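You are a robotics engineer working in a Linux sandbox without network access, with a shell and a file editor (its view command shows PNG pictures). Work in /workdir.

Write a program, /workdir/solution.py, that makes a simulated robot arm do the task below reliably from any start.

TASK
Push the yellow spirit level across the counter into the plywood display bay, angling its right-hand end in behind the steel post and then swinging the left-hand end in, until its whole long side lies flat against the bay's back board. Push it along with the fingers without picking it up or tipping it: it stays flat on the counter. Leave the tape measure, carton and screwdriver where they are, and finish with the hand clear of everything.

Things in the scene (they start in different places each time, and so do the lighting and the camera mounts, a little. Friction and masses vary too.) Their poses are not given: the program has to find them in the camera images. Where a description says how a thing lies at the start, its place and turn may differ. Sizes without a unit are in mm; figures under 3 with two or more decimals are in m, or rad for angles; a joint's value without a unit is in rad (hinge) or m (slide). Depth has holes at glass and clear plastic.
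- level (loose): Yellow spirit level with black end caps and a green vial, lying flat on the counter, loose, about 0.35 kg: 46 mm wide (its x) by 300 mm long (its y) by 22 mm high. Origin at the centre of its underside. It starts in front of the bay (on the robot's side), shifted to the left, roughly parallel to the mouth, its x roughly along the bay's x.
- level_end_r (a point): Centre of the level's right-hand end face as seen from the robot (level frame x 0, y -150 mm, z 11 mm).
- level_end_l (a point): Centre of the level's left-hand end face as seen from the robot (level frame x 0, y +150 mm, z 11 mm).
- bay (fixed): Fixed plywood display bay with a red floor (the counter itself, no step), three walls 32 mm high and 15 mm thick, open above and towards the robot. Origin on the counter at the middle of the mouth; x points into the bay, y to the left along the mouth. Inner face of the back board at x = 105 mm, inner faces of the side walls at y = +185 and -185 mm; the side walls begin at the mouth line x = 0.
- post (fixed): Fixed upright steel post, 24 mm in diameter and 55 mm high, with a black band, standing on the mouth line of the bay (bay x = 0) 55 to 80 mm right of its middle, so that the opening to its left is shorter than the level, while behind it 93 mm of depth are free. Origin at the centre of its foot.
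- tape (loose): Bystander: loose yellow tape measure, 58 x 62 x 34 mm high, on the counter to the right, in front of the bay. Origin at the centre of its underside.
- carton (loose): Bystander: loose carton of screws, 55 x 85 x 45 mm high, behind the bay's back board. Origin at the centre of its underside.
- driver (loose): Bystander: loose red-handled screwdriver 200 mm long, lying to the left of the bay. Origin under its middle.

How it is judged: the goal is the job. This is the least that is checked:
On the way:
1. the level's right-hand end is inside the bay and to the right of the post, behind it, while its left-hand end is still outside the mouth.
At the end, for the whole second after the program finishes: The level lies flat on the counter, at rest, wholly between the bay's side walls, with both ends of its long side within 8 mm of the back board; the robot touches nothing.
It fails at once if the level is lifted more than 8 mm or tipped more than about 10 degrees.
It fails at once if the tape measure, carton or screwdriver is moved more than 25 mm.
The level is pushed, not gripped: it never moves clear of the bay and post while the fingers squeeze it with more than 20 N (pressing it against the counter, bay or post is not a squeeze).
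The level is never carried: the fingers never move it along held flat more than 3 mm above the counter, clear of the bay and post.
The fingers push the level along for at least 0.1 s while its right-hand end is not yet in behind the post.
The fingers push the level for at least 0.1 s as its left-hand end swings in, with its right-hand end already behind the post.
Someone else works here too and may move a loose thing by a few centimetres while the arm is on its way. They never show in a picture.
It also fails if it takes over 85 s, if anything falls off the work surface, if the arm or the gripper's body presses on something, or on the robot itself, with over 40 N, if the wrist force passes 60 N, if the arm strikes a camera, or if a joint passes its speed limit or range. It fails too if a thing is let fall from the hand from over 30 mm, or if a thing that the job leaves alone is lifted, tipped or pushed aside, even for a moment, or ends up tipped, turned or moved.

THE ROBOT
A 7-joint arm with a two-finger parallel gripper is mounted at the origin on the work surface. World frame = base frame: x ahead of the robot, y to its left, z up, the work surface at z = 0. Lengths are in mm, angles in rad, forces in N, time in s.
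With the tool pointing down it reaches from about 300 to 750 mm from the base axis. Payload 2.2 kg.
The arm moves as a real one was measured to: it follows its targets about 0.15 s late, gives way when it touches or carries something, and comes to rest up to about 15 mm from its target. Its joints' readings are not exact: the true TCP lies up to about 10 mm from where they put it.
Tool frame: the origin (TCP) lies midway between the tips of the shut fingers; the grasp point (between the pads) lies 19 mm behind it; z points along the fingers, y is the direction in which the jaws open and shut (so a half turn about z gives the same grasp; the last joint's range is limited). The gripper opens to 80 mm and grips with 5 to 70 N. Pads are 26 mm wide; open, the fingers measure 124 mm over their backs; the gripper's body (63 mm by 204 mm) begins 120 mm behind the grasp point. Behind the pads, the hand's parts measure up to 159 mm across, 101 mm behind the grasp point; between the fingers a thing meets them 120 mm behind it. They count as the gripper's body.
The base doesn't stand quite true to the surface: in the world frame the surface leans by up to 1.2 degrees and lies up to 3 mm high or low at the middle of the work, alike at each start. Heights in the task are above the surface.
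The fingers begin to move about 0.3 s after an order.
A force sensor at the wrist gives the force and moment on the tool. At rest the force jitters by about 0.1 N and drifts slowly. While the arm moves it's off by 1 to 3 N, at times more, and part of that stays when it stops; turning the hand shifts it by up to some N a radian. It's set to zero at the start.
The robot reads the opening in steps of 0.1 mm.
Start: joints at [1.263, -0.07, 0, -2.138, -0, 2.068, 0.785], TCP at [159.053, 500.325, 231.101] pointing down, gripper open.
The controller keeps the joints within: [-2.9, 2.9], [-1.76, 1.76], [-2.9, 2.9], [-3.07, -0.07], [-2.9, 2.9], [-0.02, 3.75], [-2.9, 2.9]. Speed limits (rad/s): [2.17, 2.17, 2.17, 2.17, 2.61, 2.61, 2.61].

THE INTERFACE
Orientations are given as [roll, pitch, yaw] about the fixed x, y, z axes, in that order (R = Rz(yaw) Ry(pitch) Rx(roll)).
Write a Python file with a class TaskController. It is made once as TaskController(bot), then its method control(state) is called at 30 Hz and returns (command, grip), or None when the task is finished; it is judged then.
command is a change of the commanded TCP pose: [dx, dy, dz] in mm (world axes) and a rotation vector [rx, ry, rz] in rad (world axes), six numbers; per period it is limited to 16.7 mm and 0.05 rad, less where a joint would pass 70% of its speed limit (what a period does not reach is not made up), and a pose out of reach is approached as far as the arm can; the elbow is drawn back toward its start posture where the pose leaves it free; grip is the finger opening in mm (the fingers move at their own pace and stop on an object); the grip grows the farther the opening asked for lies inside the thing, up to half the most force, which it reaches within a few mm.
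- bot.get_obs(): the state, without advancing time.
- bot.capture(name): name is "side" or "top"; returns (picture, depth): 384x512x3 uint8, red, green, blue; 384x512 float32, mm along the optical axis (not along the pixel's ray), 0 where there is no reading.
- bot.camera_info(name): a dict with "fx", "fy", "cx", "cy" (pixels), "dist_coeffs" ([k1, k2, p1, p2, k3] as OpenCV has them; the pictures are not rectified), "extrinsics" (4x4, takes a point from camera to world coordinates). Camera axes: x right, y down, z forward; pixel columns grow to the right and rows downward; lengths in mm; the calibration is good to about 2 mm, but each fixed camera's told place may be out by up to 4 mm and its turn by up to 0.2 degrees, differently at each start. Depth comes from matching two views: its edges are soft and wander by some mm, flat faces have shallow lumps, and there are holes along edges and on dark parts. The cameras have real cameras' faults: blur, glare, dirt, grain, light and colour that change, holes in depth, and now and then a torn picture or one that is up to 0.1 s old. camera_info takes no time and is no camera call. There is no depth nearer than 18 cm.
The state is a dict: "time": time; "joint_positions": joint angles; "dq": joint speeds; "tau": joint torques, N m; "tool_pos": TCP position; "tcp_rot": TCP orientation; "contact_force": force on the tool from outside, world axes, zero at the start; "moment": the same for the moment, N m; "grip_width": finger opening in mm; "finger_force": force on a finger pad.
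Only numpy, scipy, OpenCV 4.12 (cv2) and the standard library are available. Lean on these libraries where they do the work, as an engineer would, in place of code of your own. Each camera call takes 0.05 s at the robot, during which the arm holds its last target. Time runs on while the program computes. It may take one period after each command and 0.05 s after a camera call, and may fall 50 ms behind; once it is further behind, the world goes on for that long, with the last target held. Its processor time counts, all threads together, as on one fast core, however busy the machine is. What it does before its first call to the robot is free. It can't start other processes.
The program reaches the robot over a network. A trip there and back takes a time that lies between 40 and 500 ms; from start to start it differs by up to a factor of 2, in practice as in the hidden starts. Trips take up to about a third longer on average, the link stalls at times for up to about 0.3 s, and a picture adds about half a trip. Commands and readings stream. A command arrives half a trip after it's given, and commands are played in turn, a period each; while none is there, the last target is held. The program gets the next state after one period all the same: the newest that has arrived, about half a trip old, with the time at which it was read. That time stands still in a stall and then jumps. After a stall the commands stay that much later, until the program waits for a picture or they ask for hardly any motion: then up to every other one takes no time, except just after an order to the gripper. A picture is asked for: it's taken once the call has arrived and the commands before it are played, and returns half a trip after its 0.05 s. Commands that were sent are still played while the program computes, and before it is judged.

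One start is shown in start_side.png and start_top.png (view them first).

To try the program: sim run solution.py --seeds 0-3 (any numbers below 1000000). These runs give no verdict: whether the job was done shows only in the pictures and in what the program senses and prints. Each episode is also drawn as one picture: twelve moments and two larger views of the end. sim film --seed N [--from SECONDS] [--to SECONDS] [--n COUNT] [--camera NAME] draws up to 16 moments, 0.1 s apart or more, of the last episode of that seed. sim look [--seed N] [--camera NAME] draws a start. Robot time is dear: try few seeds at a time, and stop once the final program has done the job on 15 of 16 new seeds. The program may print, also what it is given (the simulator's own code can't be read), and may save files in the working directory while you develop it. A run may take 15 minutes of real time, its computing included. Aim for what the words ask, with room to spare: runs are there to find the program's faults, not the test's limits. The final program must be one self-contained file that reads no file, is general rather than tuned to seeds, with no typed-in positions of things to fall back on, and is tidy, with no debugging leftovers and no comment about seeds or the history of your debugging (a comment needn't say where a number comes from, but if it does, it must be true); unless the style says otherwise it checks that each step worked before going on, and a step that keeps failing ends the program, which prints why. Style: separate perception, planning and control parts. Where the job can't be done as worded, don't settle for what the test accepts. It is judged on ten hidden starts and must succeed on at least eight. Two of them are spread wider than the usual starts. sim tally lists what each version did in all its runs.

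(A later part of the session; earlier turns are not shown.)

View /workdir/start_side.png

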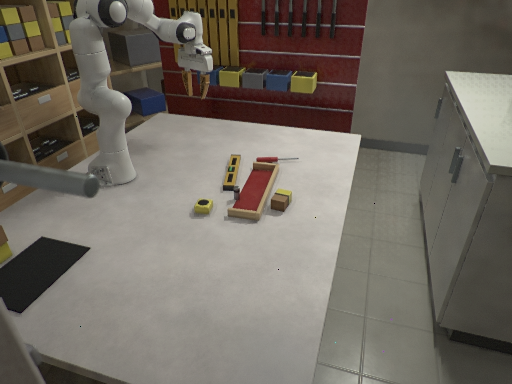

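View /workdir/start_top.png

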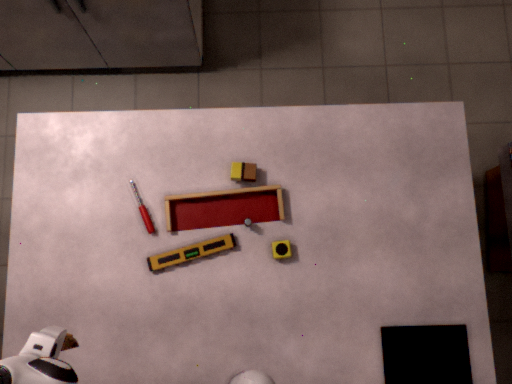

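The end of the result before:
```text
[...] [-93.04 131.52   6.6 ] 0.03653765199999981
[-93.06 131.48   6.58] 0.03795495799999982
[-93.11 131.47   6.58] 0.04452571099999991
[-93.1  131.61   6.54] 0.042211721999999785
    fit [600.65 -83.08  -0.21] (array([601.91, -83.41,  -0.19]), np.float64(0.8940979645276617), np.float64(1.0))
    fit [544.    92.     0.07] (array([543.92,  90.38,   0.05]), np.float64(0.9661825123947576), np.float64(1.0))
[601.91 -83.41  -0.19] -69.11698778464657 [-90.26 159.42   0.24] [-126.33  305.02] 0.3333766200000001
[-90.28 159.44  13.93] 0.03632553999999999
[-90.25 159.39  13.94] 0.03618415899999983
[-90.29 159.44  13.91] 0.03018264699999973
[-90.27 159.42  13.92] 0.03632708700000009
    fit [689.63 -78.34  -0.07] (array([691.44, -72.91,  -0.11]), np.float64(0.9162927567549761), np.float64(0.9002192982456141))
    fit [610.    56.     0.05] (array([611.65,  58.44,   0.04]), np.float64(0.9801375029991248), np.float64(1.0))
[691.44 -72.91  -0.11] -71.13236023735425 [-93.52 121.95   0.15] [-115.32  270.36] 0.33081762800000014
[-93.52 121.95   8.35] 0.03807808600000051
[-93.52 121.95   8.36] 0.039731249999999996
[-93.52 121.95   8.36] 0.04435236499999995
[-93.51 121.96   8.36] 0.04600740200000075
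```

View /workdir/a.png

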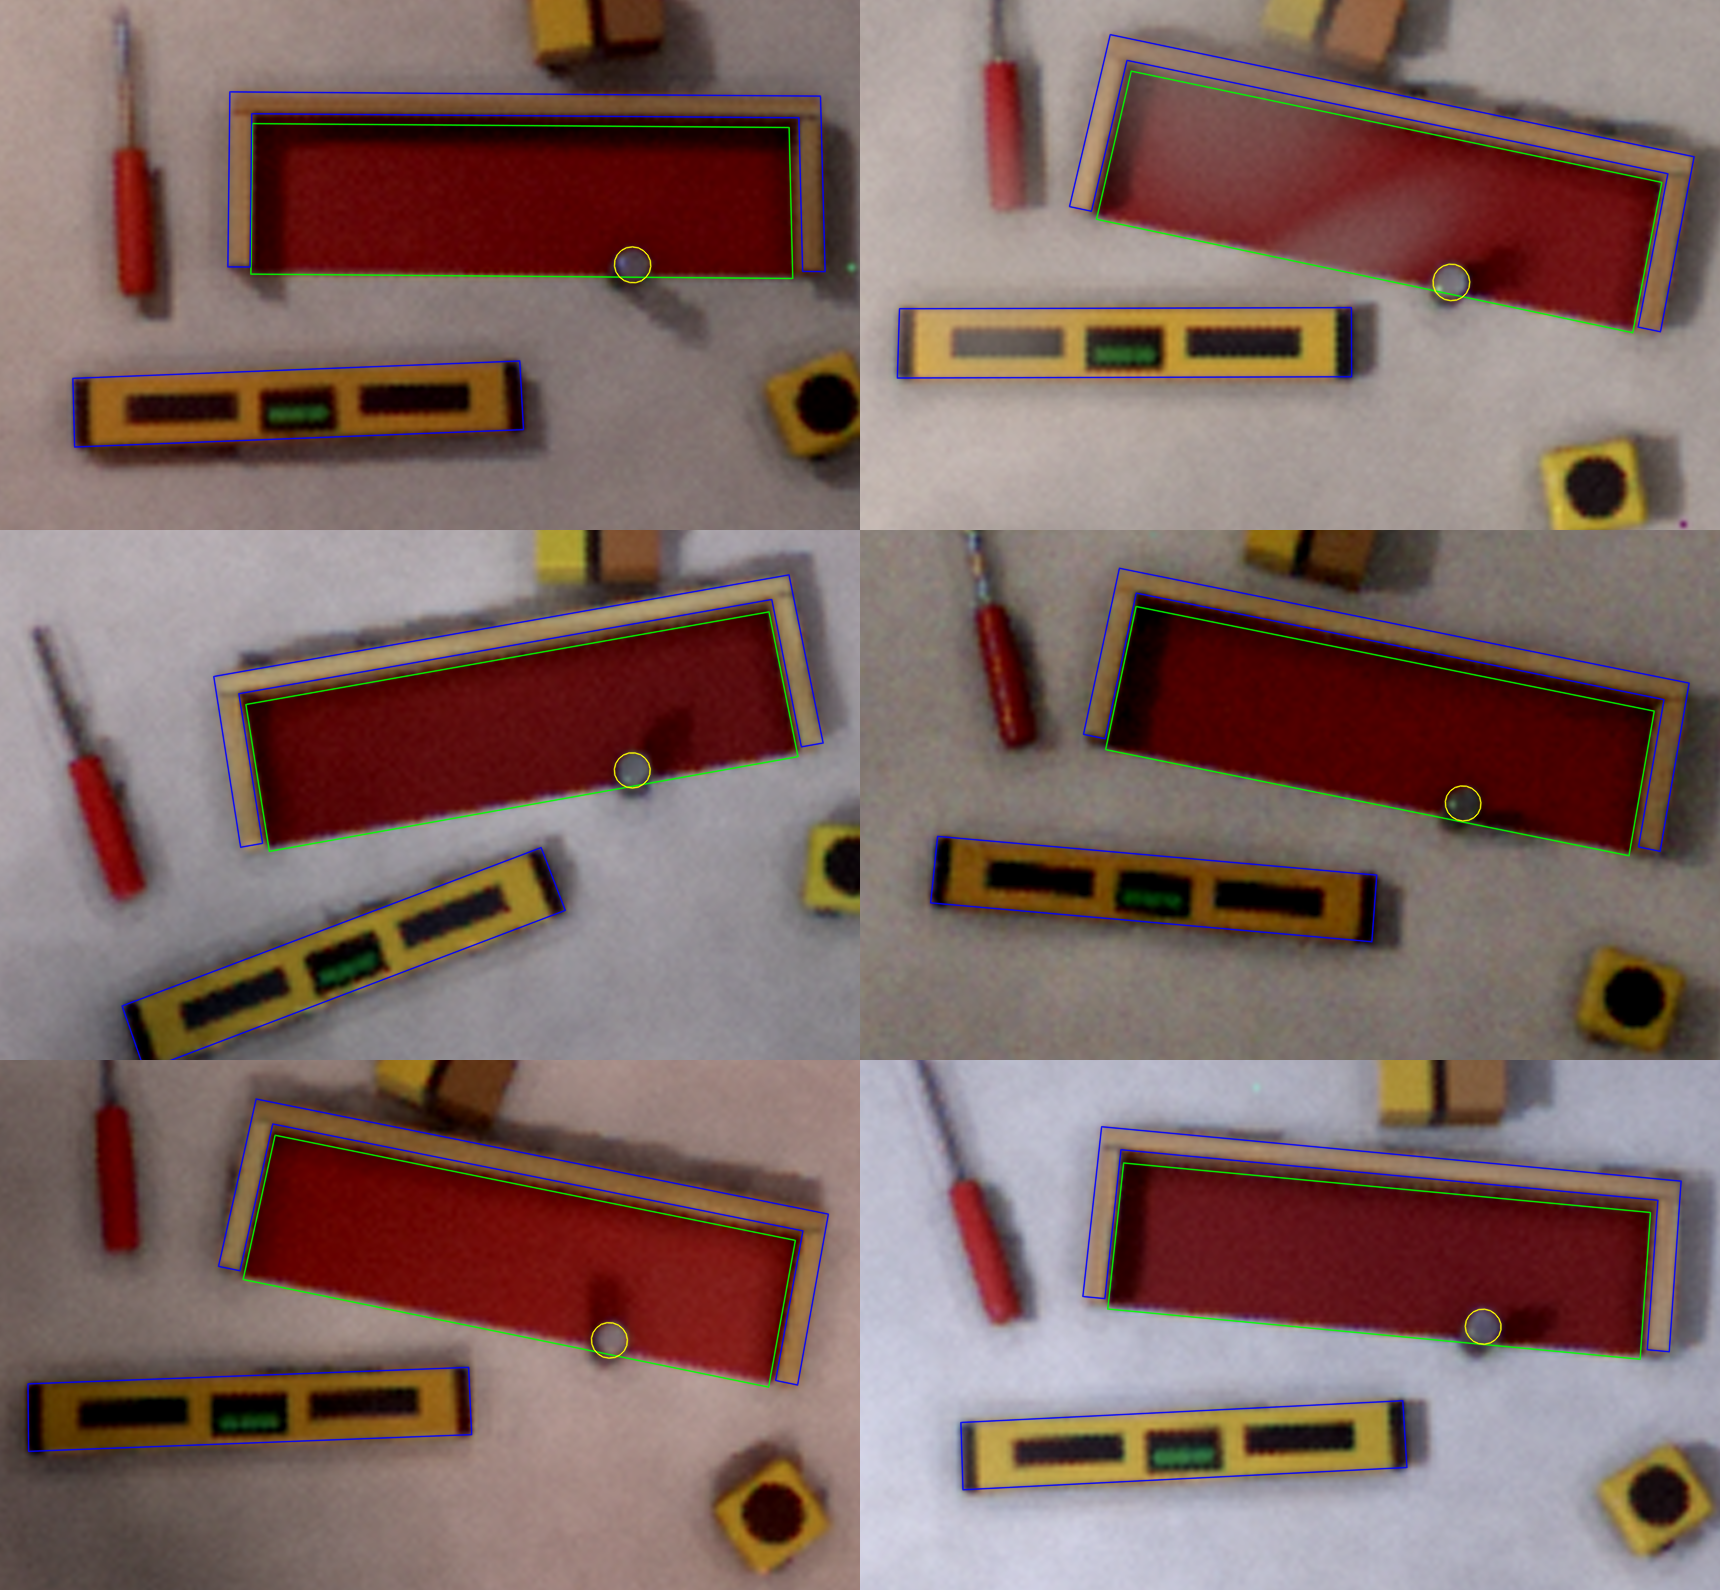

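```bash
cd /workdir; cat p_head.py p_perc.py > exp1.py; cat >> exp1.py <<'E'
import pickle,time
class TaskController:
    def __init__(s,bot):
        s.bot=bot; s.log=[]; s.pics=[]; s.g=s.run(); s.grip=80; s.tag=''
    def control(s,st):
        s.st=st
        try: c=next(s.g)
        except StopIteration:
            pickle.dump(dict(log=s.log,pics=s.pics,info={n:s.bot.camera_info(n) for n in('top','side')}),open('/workdir/data/e1.pkl','wb')); return None
        s.log.append((s.tag,st,s.c.copy())); return np.r_[c[:3],0,0,c[3]],s.grip
    def go(s,to,T,stop=None):
        a=s.c.copy(); n=int(T*30)
        for i in range(1,n+1):
            u=i/n; w=u*u*(3-2*u) if stop is None else u
            p=a+(np.array(to)-a)*w; d=p-s.c; s.c=p; yield d
            if stop and stop(): return
    def wait(s,T):
        for i in range(int(T*30)): yield np.zeros(4)
    def pic(s,exp):
        s.pics.append((s.tag,s.st,s.bot.capture('top'),s.bot.capture('side')))
        l=s.p.level(exp); print(s.tag,s.st['time'],l,s.st['tool_pos'],s.c,s.st['contact_force']); return l
    def W(s,l,p,z):
        return np.r_[to_parent(s.p.bay,to_parent(l,p)),z,s.p.bay[2]+l[2]]
    def run(s):
        np.set_printoptions(precision=2,suppress=True)
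        s.p=Perception(s.bot); l=s.p.survey(); print(s.p.bay,l)
        s.c=np.r_[s.st['tool_pos'],s.st['tcp_rot'][2]]
        s.tag='transit'; yield from s.go(s.W(l,[-70,0],60),2.5); yield from s.wait(1); s.pic(l)
        s.tag='touch'; f0=s.st['contact_force'][2]
        yield from s.go(s.W(l,[-70,0],-30),4.5,lambda:s.st['contact_force'][2]-f0>5); z=s.st['tool_pos'][2]; print('touch',z,s.c); dz=s.c[2]-z
        yield from s.wait(.5); s.pic(l)
        s.tag='up'; yield from s.go(s.W(l,[-70,0],z+dz+14),.6); yield from s.wait(1); s.pic(l); zc=s.c[2]
        s.tag='appr'; yield from s.go(s.W(l,[-33,0],zc),1.2,lambda:False); yield from s.wait(.6); s.pic(l)
        th=np.radians(25); L=to_parent(l,[12,150]); t=np.r_[L+rot2(th)@[0,-150],th]
        s.tag='side'; yield from s.go(s.W(t,[-33,0],zc),2.5); yield from s.wait(.6); print(t); s.pic(t)
        s.tag='back'; yield from s.go(s.W(t,[-60,0],zc),.7); s.grip=0
        s.tag='tr'; yield from s.go(s.W(t,[-60,0],zc+45),.7); yield from s.go(s.W(t,[0,190],zc+45),1.5); yield from s.wait(.6); l=s.pic(t)
        s.tag='down'; yield from s.go(s.W(l,[0,190],zc),1); yield from s.wait(.6); s.pic(l)
        for k in (130,80,30):
            s.tag='end'; yield from s.go(s.W(l,[0,k],zc),1.5); yield from s.wait(.6); m=s.pic(np.r_[to_parent(l,[0,k-160]),l[2]])
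            print('   tcp in level',to_local(m,to_local(s.p.bay,s.st['tool_pos'][:2])))
        s.tag='back'; yield from s.go(s.W(l,[0,60],zc),1);yield from s.wait(.3)
E
sim run exp1.py --seeds 1
```

```text
seed 1: ran (35.26 s, 0.2 s of it while the program computed)
  peaks (forces smoothed over 0.04 s; joint_speed as a share of its limit): {'wrist_N': 8.46, 'joint_speed': 0.18}
  printed:
    [641.44  46.04   0.16] [-85.07 144.18   0.19]
    transit 4.2083 [-84.76 145.2    0.18] [463.04 148.57  59.9 ] [468.57 151.02  60.     0.35] [-0.5  -0.03 -0.16]
    touch 0.8400040124974701 [468.57 151.02  -6.67   0.35]
    touch 8.6917 [-85.   144.95   0.18] [463.71 149.32   0.69] [468.57 151.02  -6.67   0.35] [-2.43 -0.95  7.69]
    up 10.9083 [-84.73 145.04   0.18] [466.11 151.76   3.66] [468.57 151.02   7.33   0.35] [-0.35 -0.1   0.04]
    appr 13.3583 [-84.69 144.85   0.18] [503.97 165.42   7.37] [503.38 163.58   7.33   0.35] [-0.63 -0.1   0.22]
    [-37.59 157.87   0.44]
    side 17.125 [-37.81 157.81   0.35] [550.25 178.07   7.79] [551.81 177.33   7.33   0.6 ] [-1.67 -0.81  0.88]
    tr 21.3167 [-38.6  157.77   0.37] [471.49 356.06  51.94] [472.33 353.03  52.33   0.6 ] [-0.46 -0.27  0.14]
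    down 23.5833 [-38.5  157.62   0.37] [477.5  356.65   7.8 ] [482.7  359.92   7.33   0.53] [-0.55  0.06  0.14]
    end 26.3333 [-32.15 142.46   0.37] [510.51 307.32   7.61] [512.84 308.03   7.33   0.53] [-0.88  0.9   0.55]
       tcp in level [ -2.29 147.17]
    end 29.2083 [-13.34  98.16   0.38] [533.96 264.43   7.6 ] [537.95 264.8    7.33   0.53] [-1.07  1.38  1.52]
       tcp in level [ -3.14 146.47]
    end 31.9167 [ 4.97 52.83  0.41] [556.82 219.81   8.76] [563.06 221.56   7.33   0.53] [-1.24  0.84  0.5 ]
       tcp in level [ -3.49 145.46]
seed 1 drawn, picture: /workdir/pics/film_7_1.png
1 run
```

View /workdir/pics/film_7_1.png

```bash
cd /workdir; cat > v3.py <<'E'
import pickle,numpy as np,cv2
np.set_printoptions(precision=2,suppress=True,linewidth=200)
d=pickle.load(open('data/e1.pkl','rb'))
def proj(info,P):
    T=np.linalg.inv(info['extrinsics']); C=T[:3,:3]@P+T[:3,3]; return np.array([C[0]/C[2]*info['fx']+info['cx'],C[1]/C[2]*info['fy']+info['cy']])
o=[]
for i in (0,3,4,5,7,9):
    tag,st,top,side=d['pics'][i]; row=[]
    for n,im,k in (('top',top[0],3),('side',side[0],5)):
        c=proj(d['info'][n],st['tool_pos']); h=210//k
        p=cv2.resize(cv2.getRectSubPix(im[...,::-1].copy(),(2*h+1,2*h+1),tuple(c)),None,fx=k,fy=k,interpolation=cv2.INTER_CUBIC)[:420,:420].copy()
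        cv2.circle(p,(211,211),2,(0,255,0),-1); row.append(p)
    o.append(np.hstack(row))
cv2.imwrite('a.png',np.vstack([np.hstack(o[i:i+2]) for i in (0,2,4)]))
for tag,st,c in d['log'][::5]: print(tag,round(st['time'],2),c,st['tool_pos']-c[:3],round(st['tcp_rot'][2]-c[3],3),st['tcp_rot'][:2]%6.2832,st['contact_force'])
E
python3 v3.py
```

View /workdir/a.png

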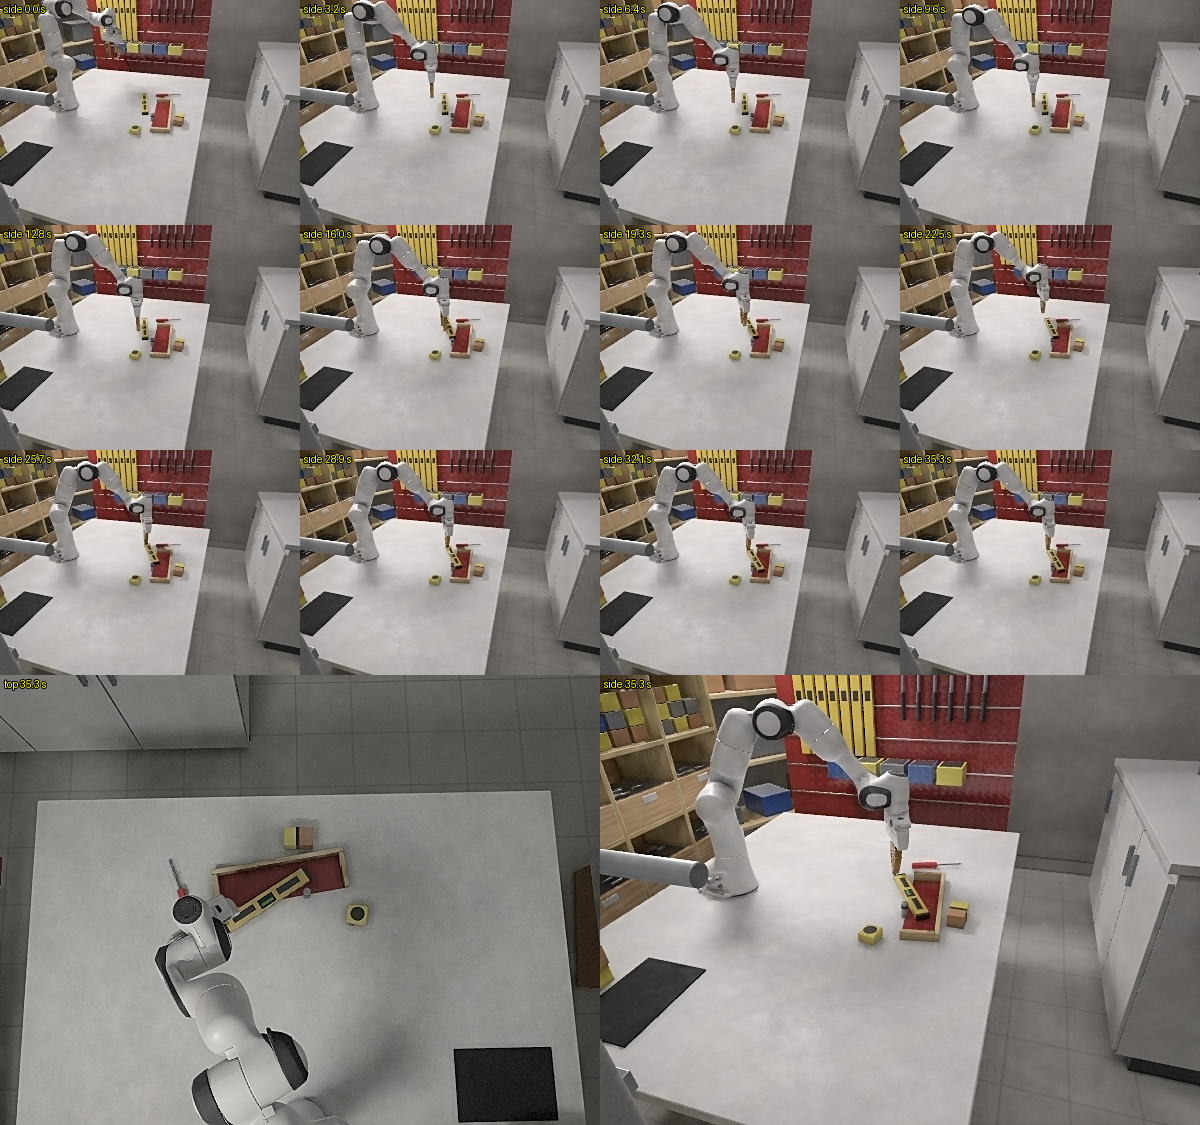

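```text
transit 0.0 [159.16 499.98 229.44   1.26] [-0.16  0.18  0.09] 0.0 [3.14 0.  ] [0. 0. 0.]
transit 0.88 [164.63 493.82 226.45   1.25] [-5.63  6.35  3.09] 0.017 [3.14 0.  ] [-0.1  -0.03  0.01]
transit 1.04 [177.02 479.84 219.66   1.21] [-17.95  20.16   9.74] 0.053 [3.14 0.  ] [-0.46  0.16  0.6 ]
transit 1.2 [195.25 459.28 209.68   1.16] [-31.06  34.7   15.23] 0.094 [3.14 0.01] [-0.83  0.69  0.12]
transit 1.34 [218.22 433.38 197.1    1.09] [-41.24  46.93  19.45] 0.13 [3.14 0.03] [0.18 0.58 0.77]
transit 1.53 [244.82 403.38 182.54   1.01] [-44.63  52.    21.49] 0.147 [3.15 0.04] [-0.78  1.04  0.45]
transit 1.7 [273.94 370.53 166.58   0.92] [-50.5   57.84  25.21] 0.17 [3.15 0.04] [-0.93 -0.33 -0.29]
transit 1.87 [304.5  336.06 149.85   0.83] [-56.12  63.13  28.4 ] 0.191 [3.15 0.04] [-0.93  0.84  2.86]
transit 2.04 [335.39 301.23 132.93   0.74] [-55.37  61.5   28.06] 0.191 [3.15 0.04] [-0.74  0.47  0.41]
transit 2.2 [365.51 267.26 116.44   0.65] [-57.03  61.44  29.2 ] 0.191 [3.15 0.03] [ 0.71  1.16 -1.31]
transit 2.37 [393.76 235.4  100.97   0.57] [-57.01  57.47  31.1 ] 0.178 [3.15 0.03] [0.29 0.42 0.69]
transit 2.53 [419.03 206.89  87.13   0.49] [-54.13  52.07  30.56] 0.154 [3.15 0.02] [-0.86  0.95  0.4 ]
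transit 2.7 [440.24 182.98  75.52   0.43] [-48.26  43.38  26.25] 0.131 [3.14 0.02] [-0.09 -1.01  0.93]
transit 2.87 [456.27 164.9   66.74   0.38] [-41.21  31.54  20.54] 0.107 [3.13 0.01] [-0.3   0.44 -0.4 ]
transit 3.03 [466.02 153.9   61.4    0.35] [-30.68  20.31  15.63] 0.074 [3.13 0.01] [ 0.1  -0.61 -0.11]
transit 3.2 [468.57 151.02  60.     0.35] [-17.73   6.75   8.23] 0.034 [3.13 0.01] [ 0.52 -0.32 -0.92]
transit 3.36 [468.57 151.02  60.     0.35] [-8.32 -3.37  2.4 ] 0.005 [3.13 0.01] [-1.02 -0.54 -0.38]
transit 3.51 [468.57 151.02  60.     0.35] [-5.25 -5.31  0.34] -0.003 [3.13 0.01] [-0.6  -0.13 -0.07]
transit 3.7 [468.57 151.02  60.     0.35] [-5.46 -3.02  0.27] 0.0 [3.13 0.01] [-0.55  0.04 -0.21]
transit 3.87 [468.57 151.02  60.     0.35] [-5.46 -3.04  0.11] -0.001 [3.13 0.01] [-0.61  0.1  -0.24]
transit 4.04 [468.57 151.02  60.     0.35] [-5.45 -2.87  0.01] -0.001 [3.13 0.01] [-0.67  0.21 -0.04]
touch 4.21 [468.57 151.02  59.33   0.35] [-5.53 -2.45  0.57] -0.001 [3.13 0.01] [-0.5  -0.03 -0.16]
touch 5.02 [468.57 151.02  56.     0.35] [-5.56 -2.03  3.78] -0.002 [3.14 0.02] [-0.7   0.06 -0.11]
touch 5.17 [468.57 151.02  52.67   0.35] [-5.66 -1.87  7.03] -0.001 [3.14 0.02] [-0.7  -0.    0.13]
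touch 5.36 [468.57 151.02  49.33   0.35] [-5.74 -1.87  8.36] -0.001 [3.14 0.02] [-0.63 -0.23  0.21]
touch 5.52 [468.57 151.02  46.     0.35] [-5.63 -2.05  7.97] -0.001 [3.14 0.02] [-0.62 -0.08  0.4 ]
touch 5.69 [468.57 151.02  42.67   0.35] [-5.43 -2.09  7.43] -0.001 [3.14 0.02] [-0.77 -0.14 -0.08]
touch 5.85 [468.57 151.02  39.33   0.35] [-5.27 -2.07  7.74] -0.001 [3.13 0.02] [-0.65 -0.04  0.08]
touch 6.02 [468.57 151.02  36.     0.35] [-5.12 -2.07  7.88] -0.001 [3.13 0.02] [-0.72  0.21  0.07]
touch 6.17 [468.57 151.02  32.67   0.35] [-5.   -2.06  8.04] -0.001 [3.13 0.02] [-0.83 -0.06  0.15]
touch 6.35 [468.57 151.02  29.33   0.35] [-4.9  -2.04  7.85] -0.001 [3.13 0.02] [-0.88 -0.11 -0.18]
touch 6.52 [468.57 151.02  26.     0.35] [-4.8  -2.02  7.86] -0.001 [3.13 0.02] [-0.62 -0.25  0.14]
touch 6.67 [468.57 151.02  22.67   0.35] [-4.73 -1.97  8.23] -0.001 [3.13 0.02] [-0.69 -0.19  0.47]
touch 6.85 [468.57 151.02  19.33   0.35] [-4.7  -1.95  7.88] -0.001 [3.13 0.02] [-0.56  0.23 -0.09]
touch 7.02 [468.57 151.02  16.     0.35] [-4.69 -1.92  7.87] -0.001 [3.14 0.02] [-0.46 -0.11  0.22]
touch 7.18 [468.57 151.02  12.67   0.35] [-4.66 -1.89  8.02] -0.001 [3.14 0.02] [-0.97 -0.03 -0.14]
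touch 7.36 [468.57 151.02   9.33   0.35] [-4.67 -1.86  7.95] -0.001 [3.14 0.02] [-1.09 -0.18  0.4 ]
touch 7.52 [468.57 151.02   6.     0.35] [-4.69 -1.85  8.08] -0.001 [3.14 0.02] [-0.83 -0.06  0.3 ]
touch 7.68 [468.57 151.02   2.67   0.35] [-4.76 -1.82  8.06] -0.001 [3.14 0.02] [-0.52 -0.55  0.28]
touch 7.83 [468.57 151.02  -0.67   0.35] [-4.82 -1.8   8.4 ] -0.001 [3.14 0.02] [-0.87  0.13  0.49]
touch 8.02 [468.57 151.02  -4.     0.35] [-4.9  -1.82  8.08] -0.001 [3.14 0.02] [-0.62  0.14  0.57]
touch 8.19 [468.57 151.02  -6.67   0.35] [-4.86 -1.73  7.51] -0.001 [3.14 0.02] [-1.87 -0.12  5.28]
touch 8.35 [468.57 151.02  -6.67   0.35] [-4.88 -1.71  7.41] -0.001 [3.14 0.02] [-2.28 -0.71  6.87]
touch 8.52 [468.57 151.02  -6.67   0.35] [-4.86 -1.71  7.38] -0.002 [3.14 0.02] [-2.49 -0.79  7.48]
up 8.69 [468.57 151.02  -6.54   0.35] [-4.86 -1.7   7.23] -0.003 [3.14 0.02] [-2.43 -0.95  7.69]
up 9.48 [468.57 151.02  -3.04   0.35] [-4.84 -1.67  3.69] -0.003 [3.14 0.02] [-2.5  -0.95  8.38]
up 9.62 [468.57 151.02   2.63   0.35] [-4.82 -1.67 -1.97] -0.003 [3.14 0.02] [-2.49 -1.03  8.39]
up 9.82 [468.57 151.02   6.85   0.35] [-4.59 -1.57 -5.88] -0.004 [3.14 0.02] [-2.7  -1.23  5.39]
up 9.97 [468.57 151.02   7.33   0.35] [-4.19 -1.24 -5.69] -0.004 [3.14 0.02] [-1.34 -0.5   0.78]
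up 10.14 [468.57 151.02   7.33   0.35] [-2.7   0.21 -4.14] -0.002 [3.14 0.01] [-0.27 -0.26  0.38]
up 10.31 [468.57 151.02   7.33   0.35] [-2.37  0.52 -3.63] -0.002 [3.14 0.01] [-0.48 -0.12 -0.04]
up 10.47 [468.57 151.02   7.33   0.35] [-2.36  0.47 -3.65] -0.003 [3.14 0.01] [-0.52 -0.17 -0.02]
up 10.62 [468.57 151.02   7.33   0.35] [-2.42  0.59 -3.67] -0.003 [3.14 0.01] [-0.42 -0.14 -0.07]
up 10.81 [468.57 151.02   7.33   0.35] [-2.45  0.7  -3.67] -0.003 [3.14 0.01] [-0.6  -0.13 -0.01]
appr 11.62 [471.47 152.07   7.33   0.35] [-5.45 -0.2  -3.71] -0.003 [3.15 0.01] [-0.44 -0.15 -0.07]
appr 11.79 [476.31 153.81   7.33   0.35] [-10.17  -1.9   -3.65] -0.003 [3.15 0.01] [-0.54 -0.22 -0.14]
appr 11.96 [481.14 155.56   7.33   0.35] [-11.91  -2.42  -1.83] -0.003 [3.15 0.  ] [-0.28 -0.31  0.28]
appr 12.13 [485.97 157.3    7.33   0.35] [-11.67  -2.27   1.11] -0.002 [3.15 6.28] [-0.66 -0.03 -0.13]
appr 12.29 [490.81 159.04   7.33   0.35] [-11.81  -2.29   2.4 ] -0.001 [3.14 6.27] [-0.57 -0.14  0.37]
appr 12.46 [495.64 160.79   7.33   0.35] [-11.13  -2.11   1.95] -0.001 [3.14 6.27] [-0.79  0.01  0.34]
appr 12.6 [500.48 162.53   7.33   0.35] [-10.91  -2.1    1.46] -0.0 [3.14 6.27] [-0.72  0.2   0.37]
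appr 12.79 [503.38 163.58   7.33   0.35] [-7.14 -0.8   1.17] 0.0 [3.14 6.26] [-0.9  -0.24  0.25]
appr 12.96 [503.38 163.58   7.33   0.35] [-2.13  1.    1.17] 0.001 [3.14 6.26] [-0.47  0.13  0.44]
appr 13.11 [503.38 163.58   7.33   0.35] [0.6  1.94 0.74] 0.001 [3.14 6.26] [-0.5   0.29  0.28]
appr 13.29 [503.38 163.58   7.33   0.35] [0.6  1.85 0.03] 0.001 [3.14 6.26] [-0.72 -0.    0.15]
side 14.12 [503.77 163.69   7.33   0.35] [0.18 1.77 0.04] -0.0 [3.14 6.26] [-0.52  0.04  0.14]
side 14.29 [505.3  164.12   7.33   0.36] [-1.33  1.3   0.03] -0.008 [3.14 6.26] [-0.58  0.16  0.2 ]
side 14.45 [507.81 164.84   7.33   0.37] [-3.43  0.77  0.33] -0.02 [3.14 6.26] [-1.1   0.08 -0.04]
side 14.62 [511.13 165.78   7.33   0.39] [-5.5   0.22  0.84] -0.035 [3.14 6.26] [-0.69  0.12 -0.04]
side 14.78 [515.08 166.9    7.33   0.41] [-7.94 -0.47  0.87] -0.052 [3.14 6.26] [-1.5  -0.44  0.31]
side 14.96 [519.5  168.16   7.33   0.43] [-10.39  -1.32   0.81] -0.065 [3.14 6.27] [-2.   -0.81 -0.03]
side 15.12 [524.21 169.49   7.33   0.45] [-11.01  -1.66   0.85] -0.07 [3.14 6.26] [-1.86 -0.86  0.34]
side 15.28 [529.05 170.87   7.33   0.48] [-11.46  -1.89   0.93] -0.074 [3.14 6.26] [-1.82 -0.25  0.05]
side 15.46 [533.83 172.22   7.33   0.5 ] [-11.26  -1.87   1.01] -0.074 [3.14 6.26] [-1.76 -0.7   0.39]
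side 15.62 [538.39 173.52   7.33   0.53] [-11.    -1.83   1.06] -0.073 [3.14 6.26] [-2.06 -0.67  0.25]
side 15.78 [542.55 174.7    7.33   0.55] [-10.8   -1.79   1.07] -0.073 [3.14 6.26] [-1.64 -0.55  0.13]
side 15.96 [546.14 175.72   7.33   0.57] [-10.3   -1.7    1.09] -0.069 [3.14 6.26] [-1.73 -0.81  0.71]
side 16.1 [548.99 176.53   7.33   0.58] [-9.53 -1.5   1.12] -0.065 [3.14 6.26] [-1.94 -1.04  0.52]
side 16.29 [550.93 177.08   7.33   0.59] [-7.05 -0.8   1.1 ] -0.052 [3.14 6.27] [-1.45 -0.37  0.79]
side 16.47 [551.79 177.32   7.33   0.6 ] [-4.78 -0.19  0.86] -0.04 [3.14 6.27] [-1.59 -0.61  0.27]
side 16.62 [551.81 177.33   7.33   0.6 ] [-2.76  0.39  0.71] -0.03 [3.14 6.27] [-1.52 -0.62  0.74]
side 16.8 [551.81 177.33   7.33   0.6 ] [-1.65  0.7   0.53] -0.023 [3.14 6.27] [-1.57 -0.75  0.64]
side 16.97 [551.81 177.33   7.33   0.6 ] [-1.54  0.71  0.44] -0.022 [3.14 6.27] [-1.59 -0.93  0.82]
back 17.12 [551.67 177.23   7.33   0.6 ] [-1.41  0.84  0.45] -0.021 [3.14 6.27] [-1.67 -0.81  0.88]
back 17.98 [547.39 174.32   7.33   0.6 ] [2.85 3.73 0.43] -0.021 [3.14 6.27] [-1.58 -0.93  0.74]
back 18.15 [539.85 169.2    7.33   0.6 ] [10.34  8.75  0.42] -0.02 [3.14 6.27] [-1.29 -0.42  0.39]
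back 18.32 [532.68 164.33   7.33   0.6 ] [16.71 12.34 -0.31] -0.018 [3.14 6.27] [0.14 0.36 0.3 ]
back 18.48 [529.48 162.16   7.33   0.6 ] [13.78  9.36 -4.8 ] -0.017 [3.14 6.28] [0.6  1.25 3.43]
tr 18.65 [529.48 162.16  13.77   0.6 ] [  7.97   5.47 -10.77] -0.016 [3.14 0.  ] [-0.    0.21  0.63]
tr 18.82 [529.48 162.16  28.23   0.6 ] [  2.92   2.71 -24.29] -0.016 [3.14 0.01] [-0.51 -0.33 -0.23]
tr 18.98 [529.48 162.16  43.41   0.6 ] [  5.28   3.43 -34.24] -0.016 [3.14 6.28] [-0.54  0.34 -0.57]
tr 19.15 [529.48 162.16  52.04   0.6 ] [  9.83   4.77 -27.64] -0.016 [3.14 6.27] [-0.42 -0.95 -1.16]
tr 19.32 [528.21 166.41  52.33   0.6 ] [ 11.05   0.46 -11.2 ] -0.016 [3.14 6.27] [ 0.03 -0.58  0.31]
tr 19.48 [523.54 182.01  52.33   0.6 ] [ 14.13 -15.7   -2.03] -0.016 [3.14 6.27] [-0.52 -0.53  0.52]
tr 19.64 [516.33 206.09  52.33   0.6 ] [ 18.55 -37.6   -2.52] -0.011 [3.14 6.27] [-0.79 -1.58  0.18]
tr 19.82 [507.52 235.51  52.33   0.6 ] [ 21.07 -49.64  -2.83] 0.013 [3.14 6.27] [ 0.71 -1.43  0.01]
tr 19.98 [498.05 267.12  52.33   0.6 ] [ 19.99 -53.51  -2.75] 0.021 [3.15 6.27] [-1.44 -0.46  0.16]
tr 20.12 [488.87 297.8   52.33   0.6 ] [ 18.35 -58.18  -2.27] 0.022 [3.15 6.27] [-1.19  0.21  0.28]
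tr 20.32 [480.9  324.39  52.33   0.6 ] [ 13.22 -46.72   1.15] 0.021 [3.15 6.26] [-0.15 -0.44  0.13]
tr 20.48 [475.11 343.76  52.33   0.6 ] [ 10.05 -39.     1.93] 0.021 [3.15 6.26] [-0.16 -0.38 -0.48]
tr 20.66 [472.41 352.75  52.33   0.6 ] [  4.3  -20.04   1.09] 0.021 [3.16 6.26] [-0.93 -0.23 -0.16]
tr 20.82 [472.33 353.03  52.33   0.6 ] [-0.11 -3.62  0.46] 0.02 [3.16 6.26] [-0.72  0.09 -0.12]
tr 20.98 [472.33 353.03  52.33   0.6 ] [-1.71  3.88 -0.08] 0.019 [3.16 6.26] [-0.5   0.39  0.12]
tr 21.16 [472.33 353.03  52.33   0.6 ] [-1.09  3.41 -0.38] 0.017 [3.16 6.26] [-0.24 -0.22 -0.05]
down 21.32 [472.36 353.05  52.19   0.6 ] [-0.87  3.   -0.24] 0.017 [3.16 6.26] [-0.46 -0.27  0.14]
down 22.15 [473.41 353.75  47.65   0.59] [-1.56  1.84  4.24] 0.024 [3.15 6.26] [-0.39 -0.1   0.2 ]
down 22.32 [475.49 355.13  38.62   0.58] [-3.63  0.2  12.96] 0.038 [3.15 6.26] [-0.14 -0.38  0.42]
down 22.48 [478.03 356.82  27.59   0.56] [-6.89 -2.59 19.91] 0.05 [3.15 6.27] [-0.1  -0.18  0.69]
down 22.64 [480.46 358.43  17.05   0.54] [-9.89 -4.99 21.5 ] 0.055 [3.15 6.28] [-0.79 -0.94  0.81]
down 22.82 [482.2  359.58   9.52   0.53] [-11.19  -6.46  17.92] 0.05 [3.15 0.01] [-0.32 -0.2   0.4 ]
down 22.98 [482.7  359.92   7.33   0.53] [-9.74 -5.79 10.01] 0.039 [3.15 0.02] [-0.06 -0.07  0.48]
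down 23.14 [482.7  359.92   7.33   0.53] [-7.53 -4.47  2.06] 0.028 [3.15 0.02] [-0.39 -0.1  -0.54]
down 23.31 [482.7  359.92   7.33   0.53] [-6.1  -3.65 -0.12] 0.024 [3.15 0.02] [-0.32 -0.21  0.13]
down 23.47 [482.7  359.92   7.33   0.53] [-5.28 -3.21  0.47] 0.023 [3.14 0.01] [-0.31 -0.1   0.27]
end 24.29 [483.09 359.26   7.33   0.53] [-5.45 -2.8   0.46] 0.023 [3.14 0.01] [-0.42 -0.18  0.14]
end 24.48 [485.22 355.58   7.33   0.53] [-7.55  0.8   0.44] 0.023 [3.14 0.01] [-0.35 -0.15  0.13]
end 24.64 [488.79 349.43   7.33   0.53] [-10.09   5.57   0.43] 0.021 [3.14 0.01] [-0.45  0.19 -0.22]
end 24.8 [493.31 341.65   7.33   0.53] [-11.68   9.28   0.36] 0.014 [3.14 0.01] [-0.37  0.28 -0.3 ]
end 24.95 [498.27 333.11   7.33   0.53] [-12.79  12.41   0.28] 0.006 [3.13 0.01] [-0.36  0.29 -0.27]
end 25.12 [503.18 324.65   7.33   0.53] [-12.46  13.39   0.28] -0.007 [3.13 0.01] [-0.08  0.17  0.24]
end 25.3 [507.55 317.13   7.33   0.53] [-10.47  11.47   0.27] -0.011 [3.13 0.01] [-0.23  0.12  0.31]
end 25.48 [510.87 311.41   7.33   0.53] [-8.25  8.66  0.27] -0.011 [3.13 0.01] [-0.31  0.08  0.39]
end 25.62 [512.66 308.33   7.33   0.53] [-7.15  7.1   0.25] -0.009 [3.13 0.01] [-0.86  1.05  0.19]
end 25.78 [512.84 308.03   7.33   0.53] [-4.11  2.25  0.27] -0.008 [3.13 0.01] [-1.17  0.99  0.3 ]
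end 25.97 [512.84 308.03   7.33   0.53] [-2.33 -0.69  0.27] -0.008 [3.13 0.01] [-0.91  0.93  0.67]
end 26.13 [512.84 308.03   7.33   0.53] [-2.32 -0.72  0.27] -0.008 [3.13 0.01] [-1.04  0.8   0.41]
end 26.3 [512.84 308.03   7.33   0.53] [-2.32 -0.72  0.28] -0.008 [3.13 0.01] [-0.96  0.83  0.56]
end 27.25 [513.7  306.55   7.33   0.53] [-3.2   0.74  0.24] -0.008 [3.13 0.01] [-1.04  0.86  0.6 ]
end 27.42 [516.   302.58   7.33   0.53] [-5.49  4.73  0.27] -0.008 [3.13 0.01] [-0.98  0.8   0.49]
end 27.58 [519.35 296.82   7.33   0.53] [-8.12  9.29  0.27] -0.007 [3.13 0.01] [-1.45  1.6   0.64]
end 27.74 [523.31 290.     7.33   0.53] [-9.23 11.32  0.28] -0.008 [3.13 0.01] [-1.53  1.19  0.88]
end 27.92 [527.48 282.83   7.33   0.53] [-9.28 11.32  0.26] -0.008 [3.13 0.01] [-1.5   1.12  0.86]
end 28.08 [531.44 276.01   7.33   0.53] [-9.5  11.45  0.26] -0.008 [3.13 0.01] [-0.95  1.3   1.33]
end 28.24 [534.78 270.25   7.33   0.53] [-9.22 10.52  0.27] -0.008 [3.13 0.01] [-0.96  1.18  1.46]
end 28.39 [537.09 266.28   7.33   0.53] [-8.21  8.2   0.27] -0.008 [3.13 0.01] [-1.02  0.71  1.59]
end 28.57 [537.95 264.8    7.33   0.53] [-6.06  3.85  0.3 ] -0.008 [3.13 0.01] [-1.07  0.8   1.76]
end 28.74 [537.95 264.8    7.33   0.53] [-4.74  1.18  0.28] -0.008 [3.13 0.01] [-1.37  1.38  1.78]
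end 28.92 [537.95 264.8    7.33   0.53] [-3.97 -0.33  0.29] -0.007 [3.13 0.01] [-1.18  1.11  1.63]
end 29.07 [537.95 264.8    7.33   0.53] [-3.97 -0.36  0.29] -0.007 [3.13 0.02] [-1.23  1.23  1.65]
end 29.86 [538.09 264.55   7.33   0.53] [-4.11 -0.15  0.28] -0.007 [3.13 0.02] [-1.06  1.37  1.67]
end 30.02 [539.58 261.98   7.33   0.53] [-5.59  2.45  0.29] -0.007 [3.13 0.01] [-1.23  1.31  1.39]
end 30.18 [542.35 257.21   7.33   0.53] [-8.22  6.9   0.27] -0.008 [3.13 0.02] [-1.63  1.84  1.45]
end 30.32 [545.99 250.95   7.33   0.53] [-10.74  10.86   0.26] -0.008 [3.13 0.02] [-1.24  1.69  1.69]
end 30.52 [550.08 243.9    7.33   0.53] [-11.56  11.16   0.28] -0.008 [3.13 0.02] [-1.43  1.09  1.68]
end 30.68 [554.22 236.78   7.33   0.53] [-12.36  11.47   0.38] -0.008 [3.13 0.02] [-1.07  1.29  1.38]
end 30.85 [557.98 230.3    7.33   0.53] [-12.42  10.27   0.55] -0.008 [3.13 0.01] [-1.61  0.84  0.69]
end 31.02 [560.96 225.17   7.33   0.53] [-11.85   7.92   0.72] -0.008 [3.13 0.01] [-1.09  0.52 -0.33]
end 31.18 [562.74 222.11   7.33   0.53] [-10.23   4.5    1.17] -0.008 [3.13 0.01] [-0.93  1.08  0.17]
end 31.36 [563.06 221.56   7.33   0.53] [-7.8   0.47  1.51] -0.008 [3.13 0.01] [-1.06  0.7   0.55]
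end 31.51 [563.06 221.56   7.33   0.53] [-6.47 -1.56  1.44] -0.008 [3.13 0.01] [-1.21  0.77  0.54]
end 31.68 [563.06 221.56   7.33   0.53] [-6.24 -1.76  1.42] -0.008 [3.13 0.01] [-1.27  0.76  0.51]
end 31.85 [563.06 221.56   7.33   0.53] [-6.23 -1.76  1.43] -0.008 [3.13 0.01] [-1.38  0.9   0.53]
back 32.64 [562.33 222.82   7.33   0.53] [-5.5  -3.02  1.45] -0.008 [3.13 0.01] [-1.31  0.89  0.54]
back 32.81 [559.8  227.16   7.33   0.53] [-2.98 -7.36  1.44] -0.008 [3.13 0.01] [-1.31  0.83  0.57]
back 32.97 [556.28 233.24   7.33   0.53] [  0.43 -13.14   1.43] -0.007 [3.13 0.01] [-1.04 -0.14  0.69]
back 33.14 [552.58 239.6    7.33   0.53] [  2.63 -15.92   1.31] -0.002 [3.13 0.01] [-0.63 -0.4   0.19]
back 33.3 [549.56 244.81   7.33   0.53] [  2.77 -14.27   1.21] 0.009 [3.13 0.01] [-0.03 -0.22  0.64]
back 33.47 [548.04 247.42   7.33   0.53] [  1.46 -10.23   1.2 ] 0.021 [3.14 0.01] [-0.2   0.12  0.13]
back 33.64 [547.99 247.5    7.33   0.53] [-0.69 -5.23  1.2 ] 0.025 [3.14 0.01] [-0.36  0.01  0.66]
back 33.8 [547.99 247.5    7.33   0.53] [-1.54 -3.33  1.2 ] 0.026 [3.14 0.01] [-0.31 -0.    0.14]
```

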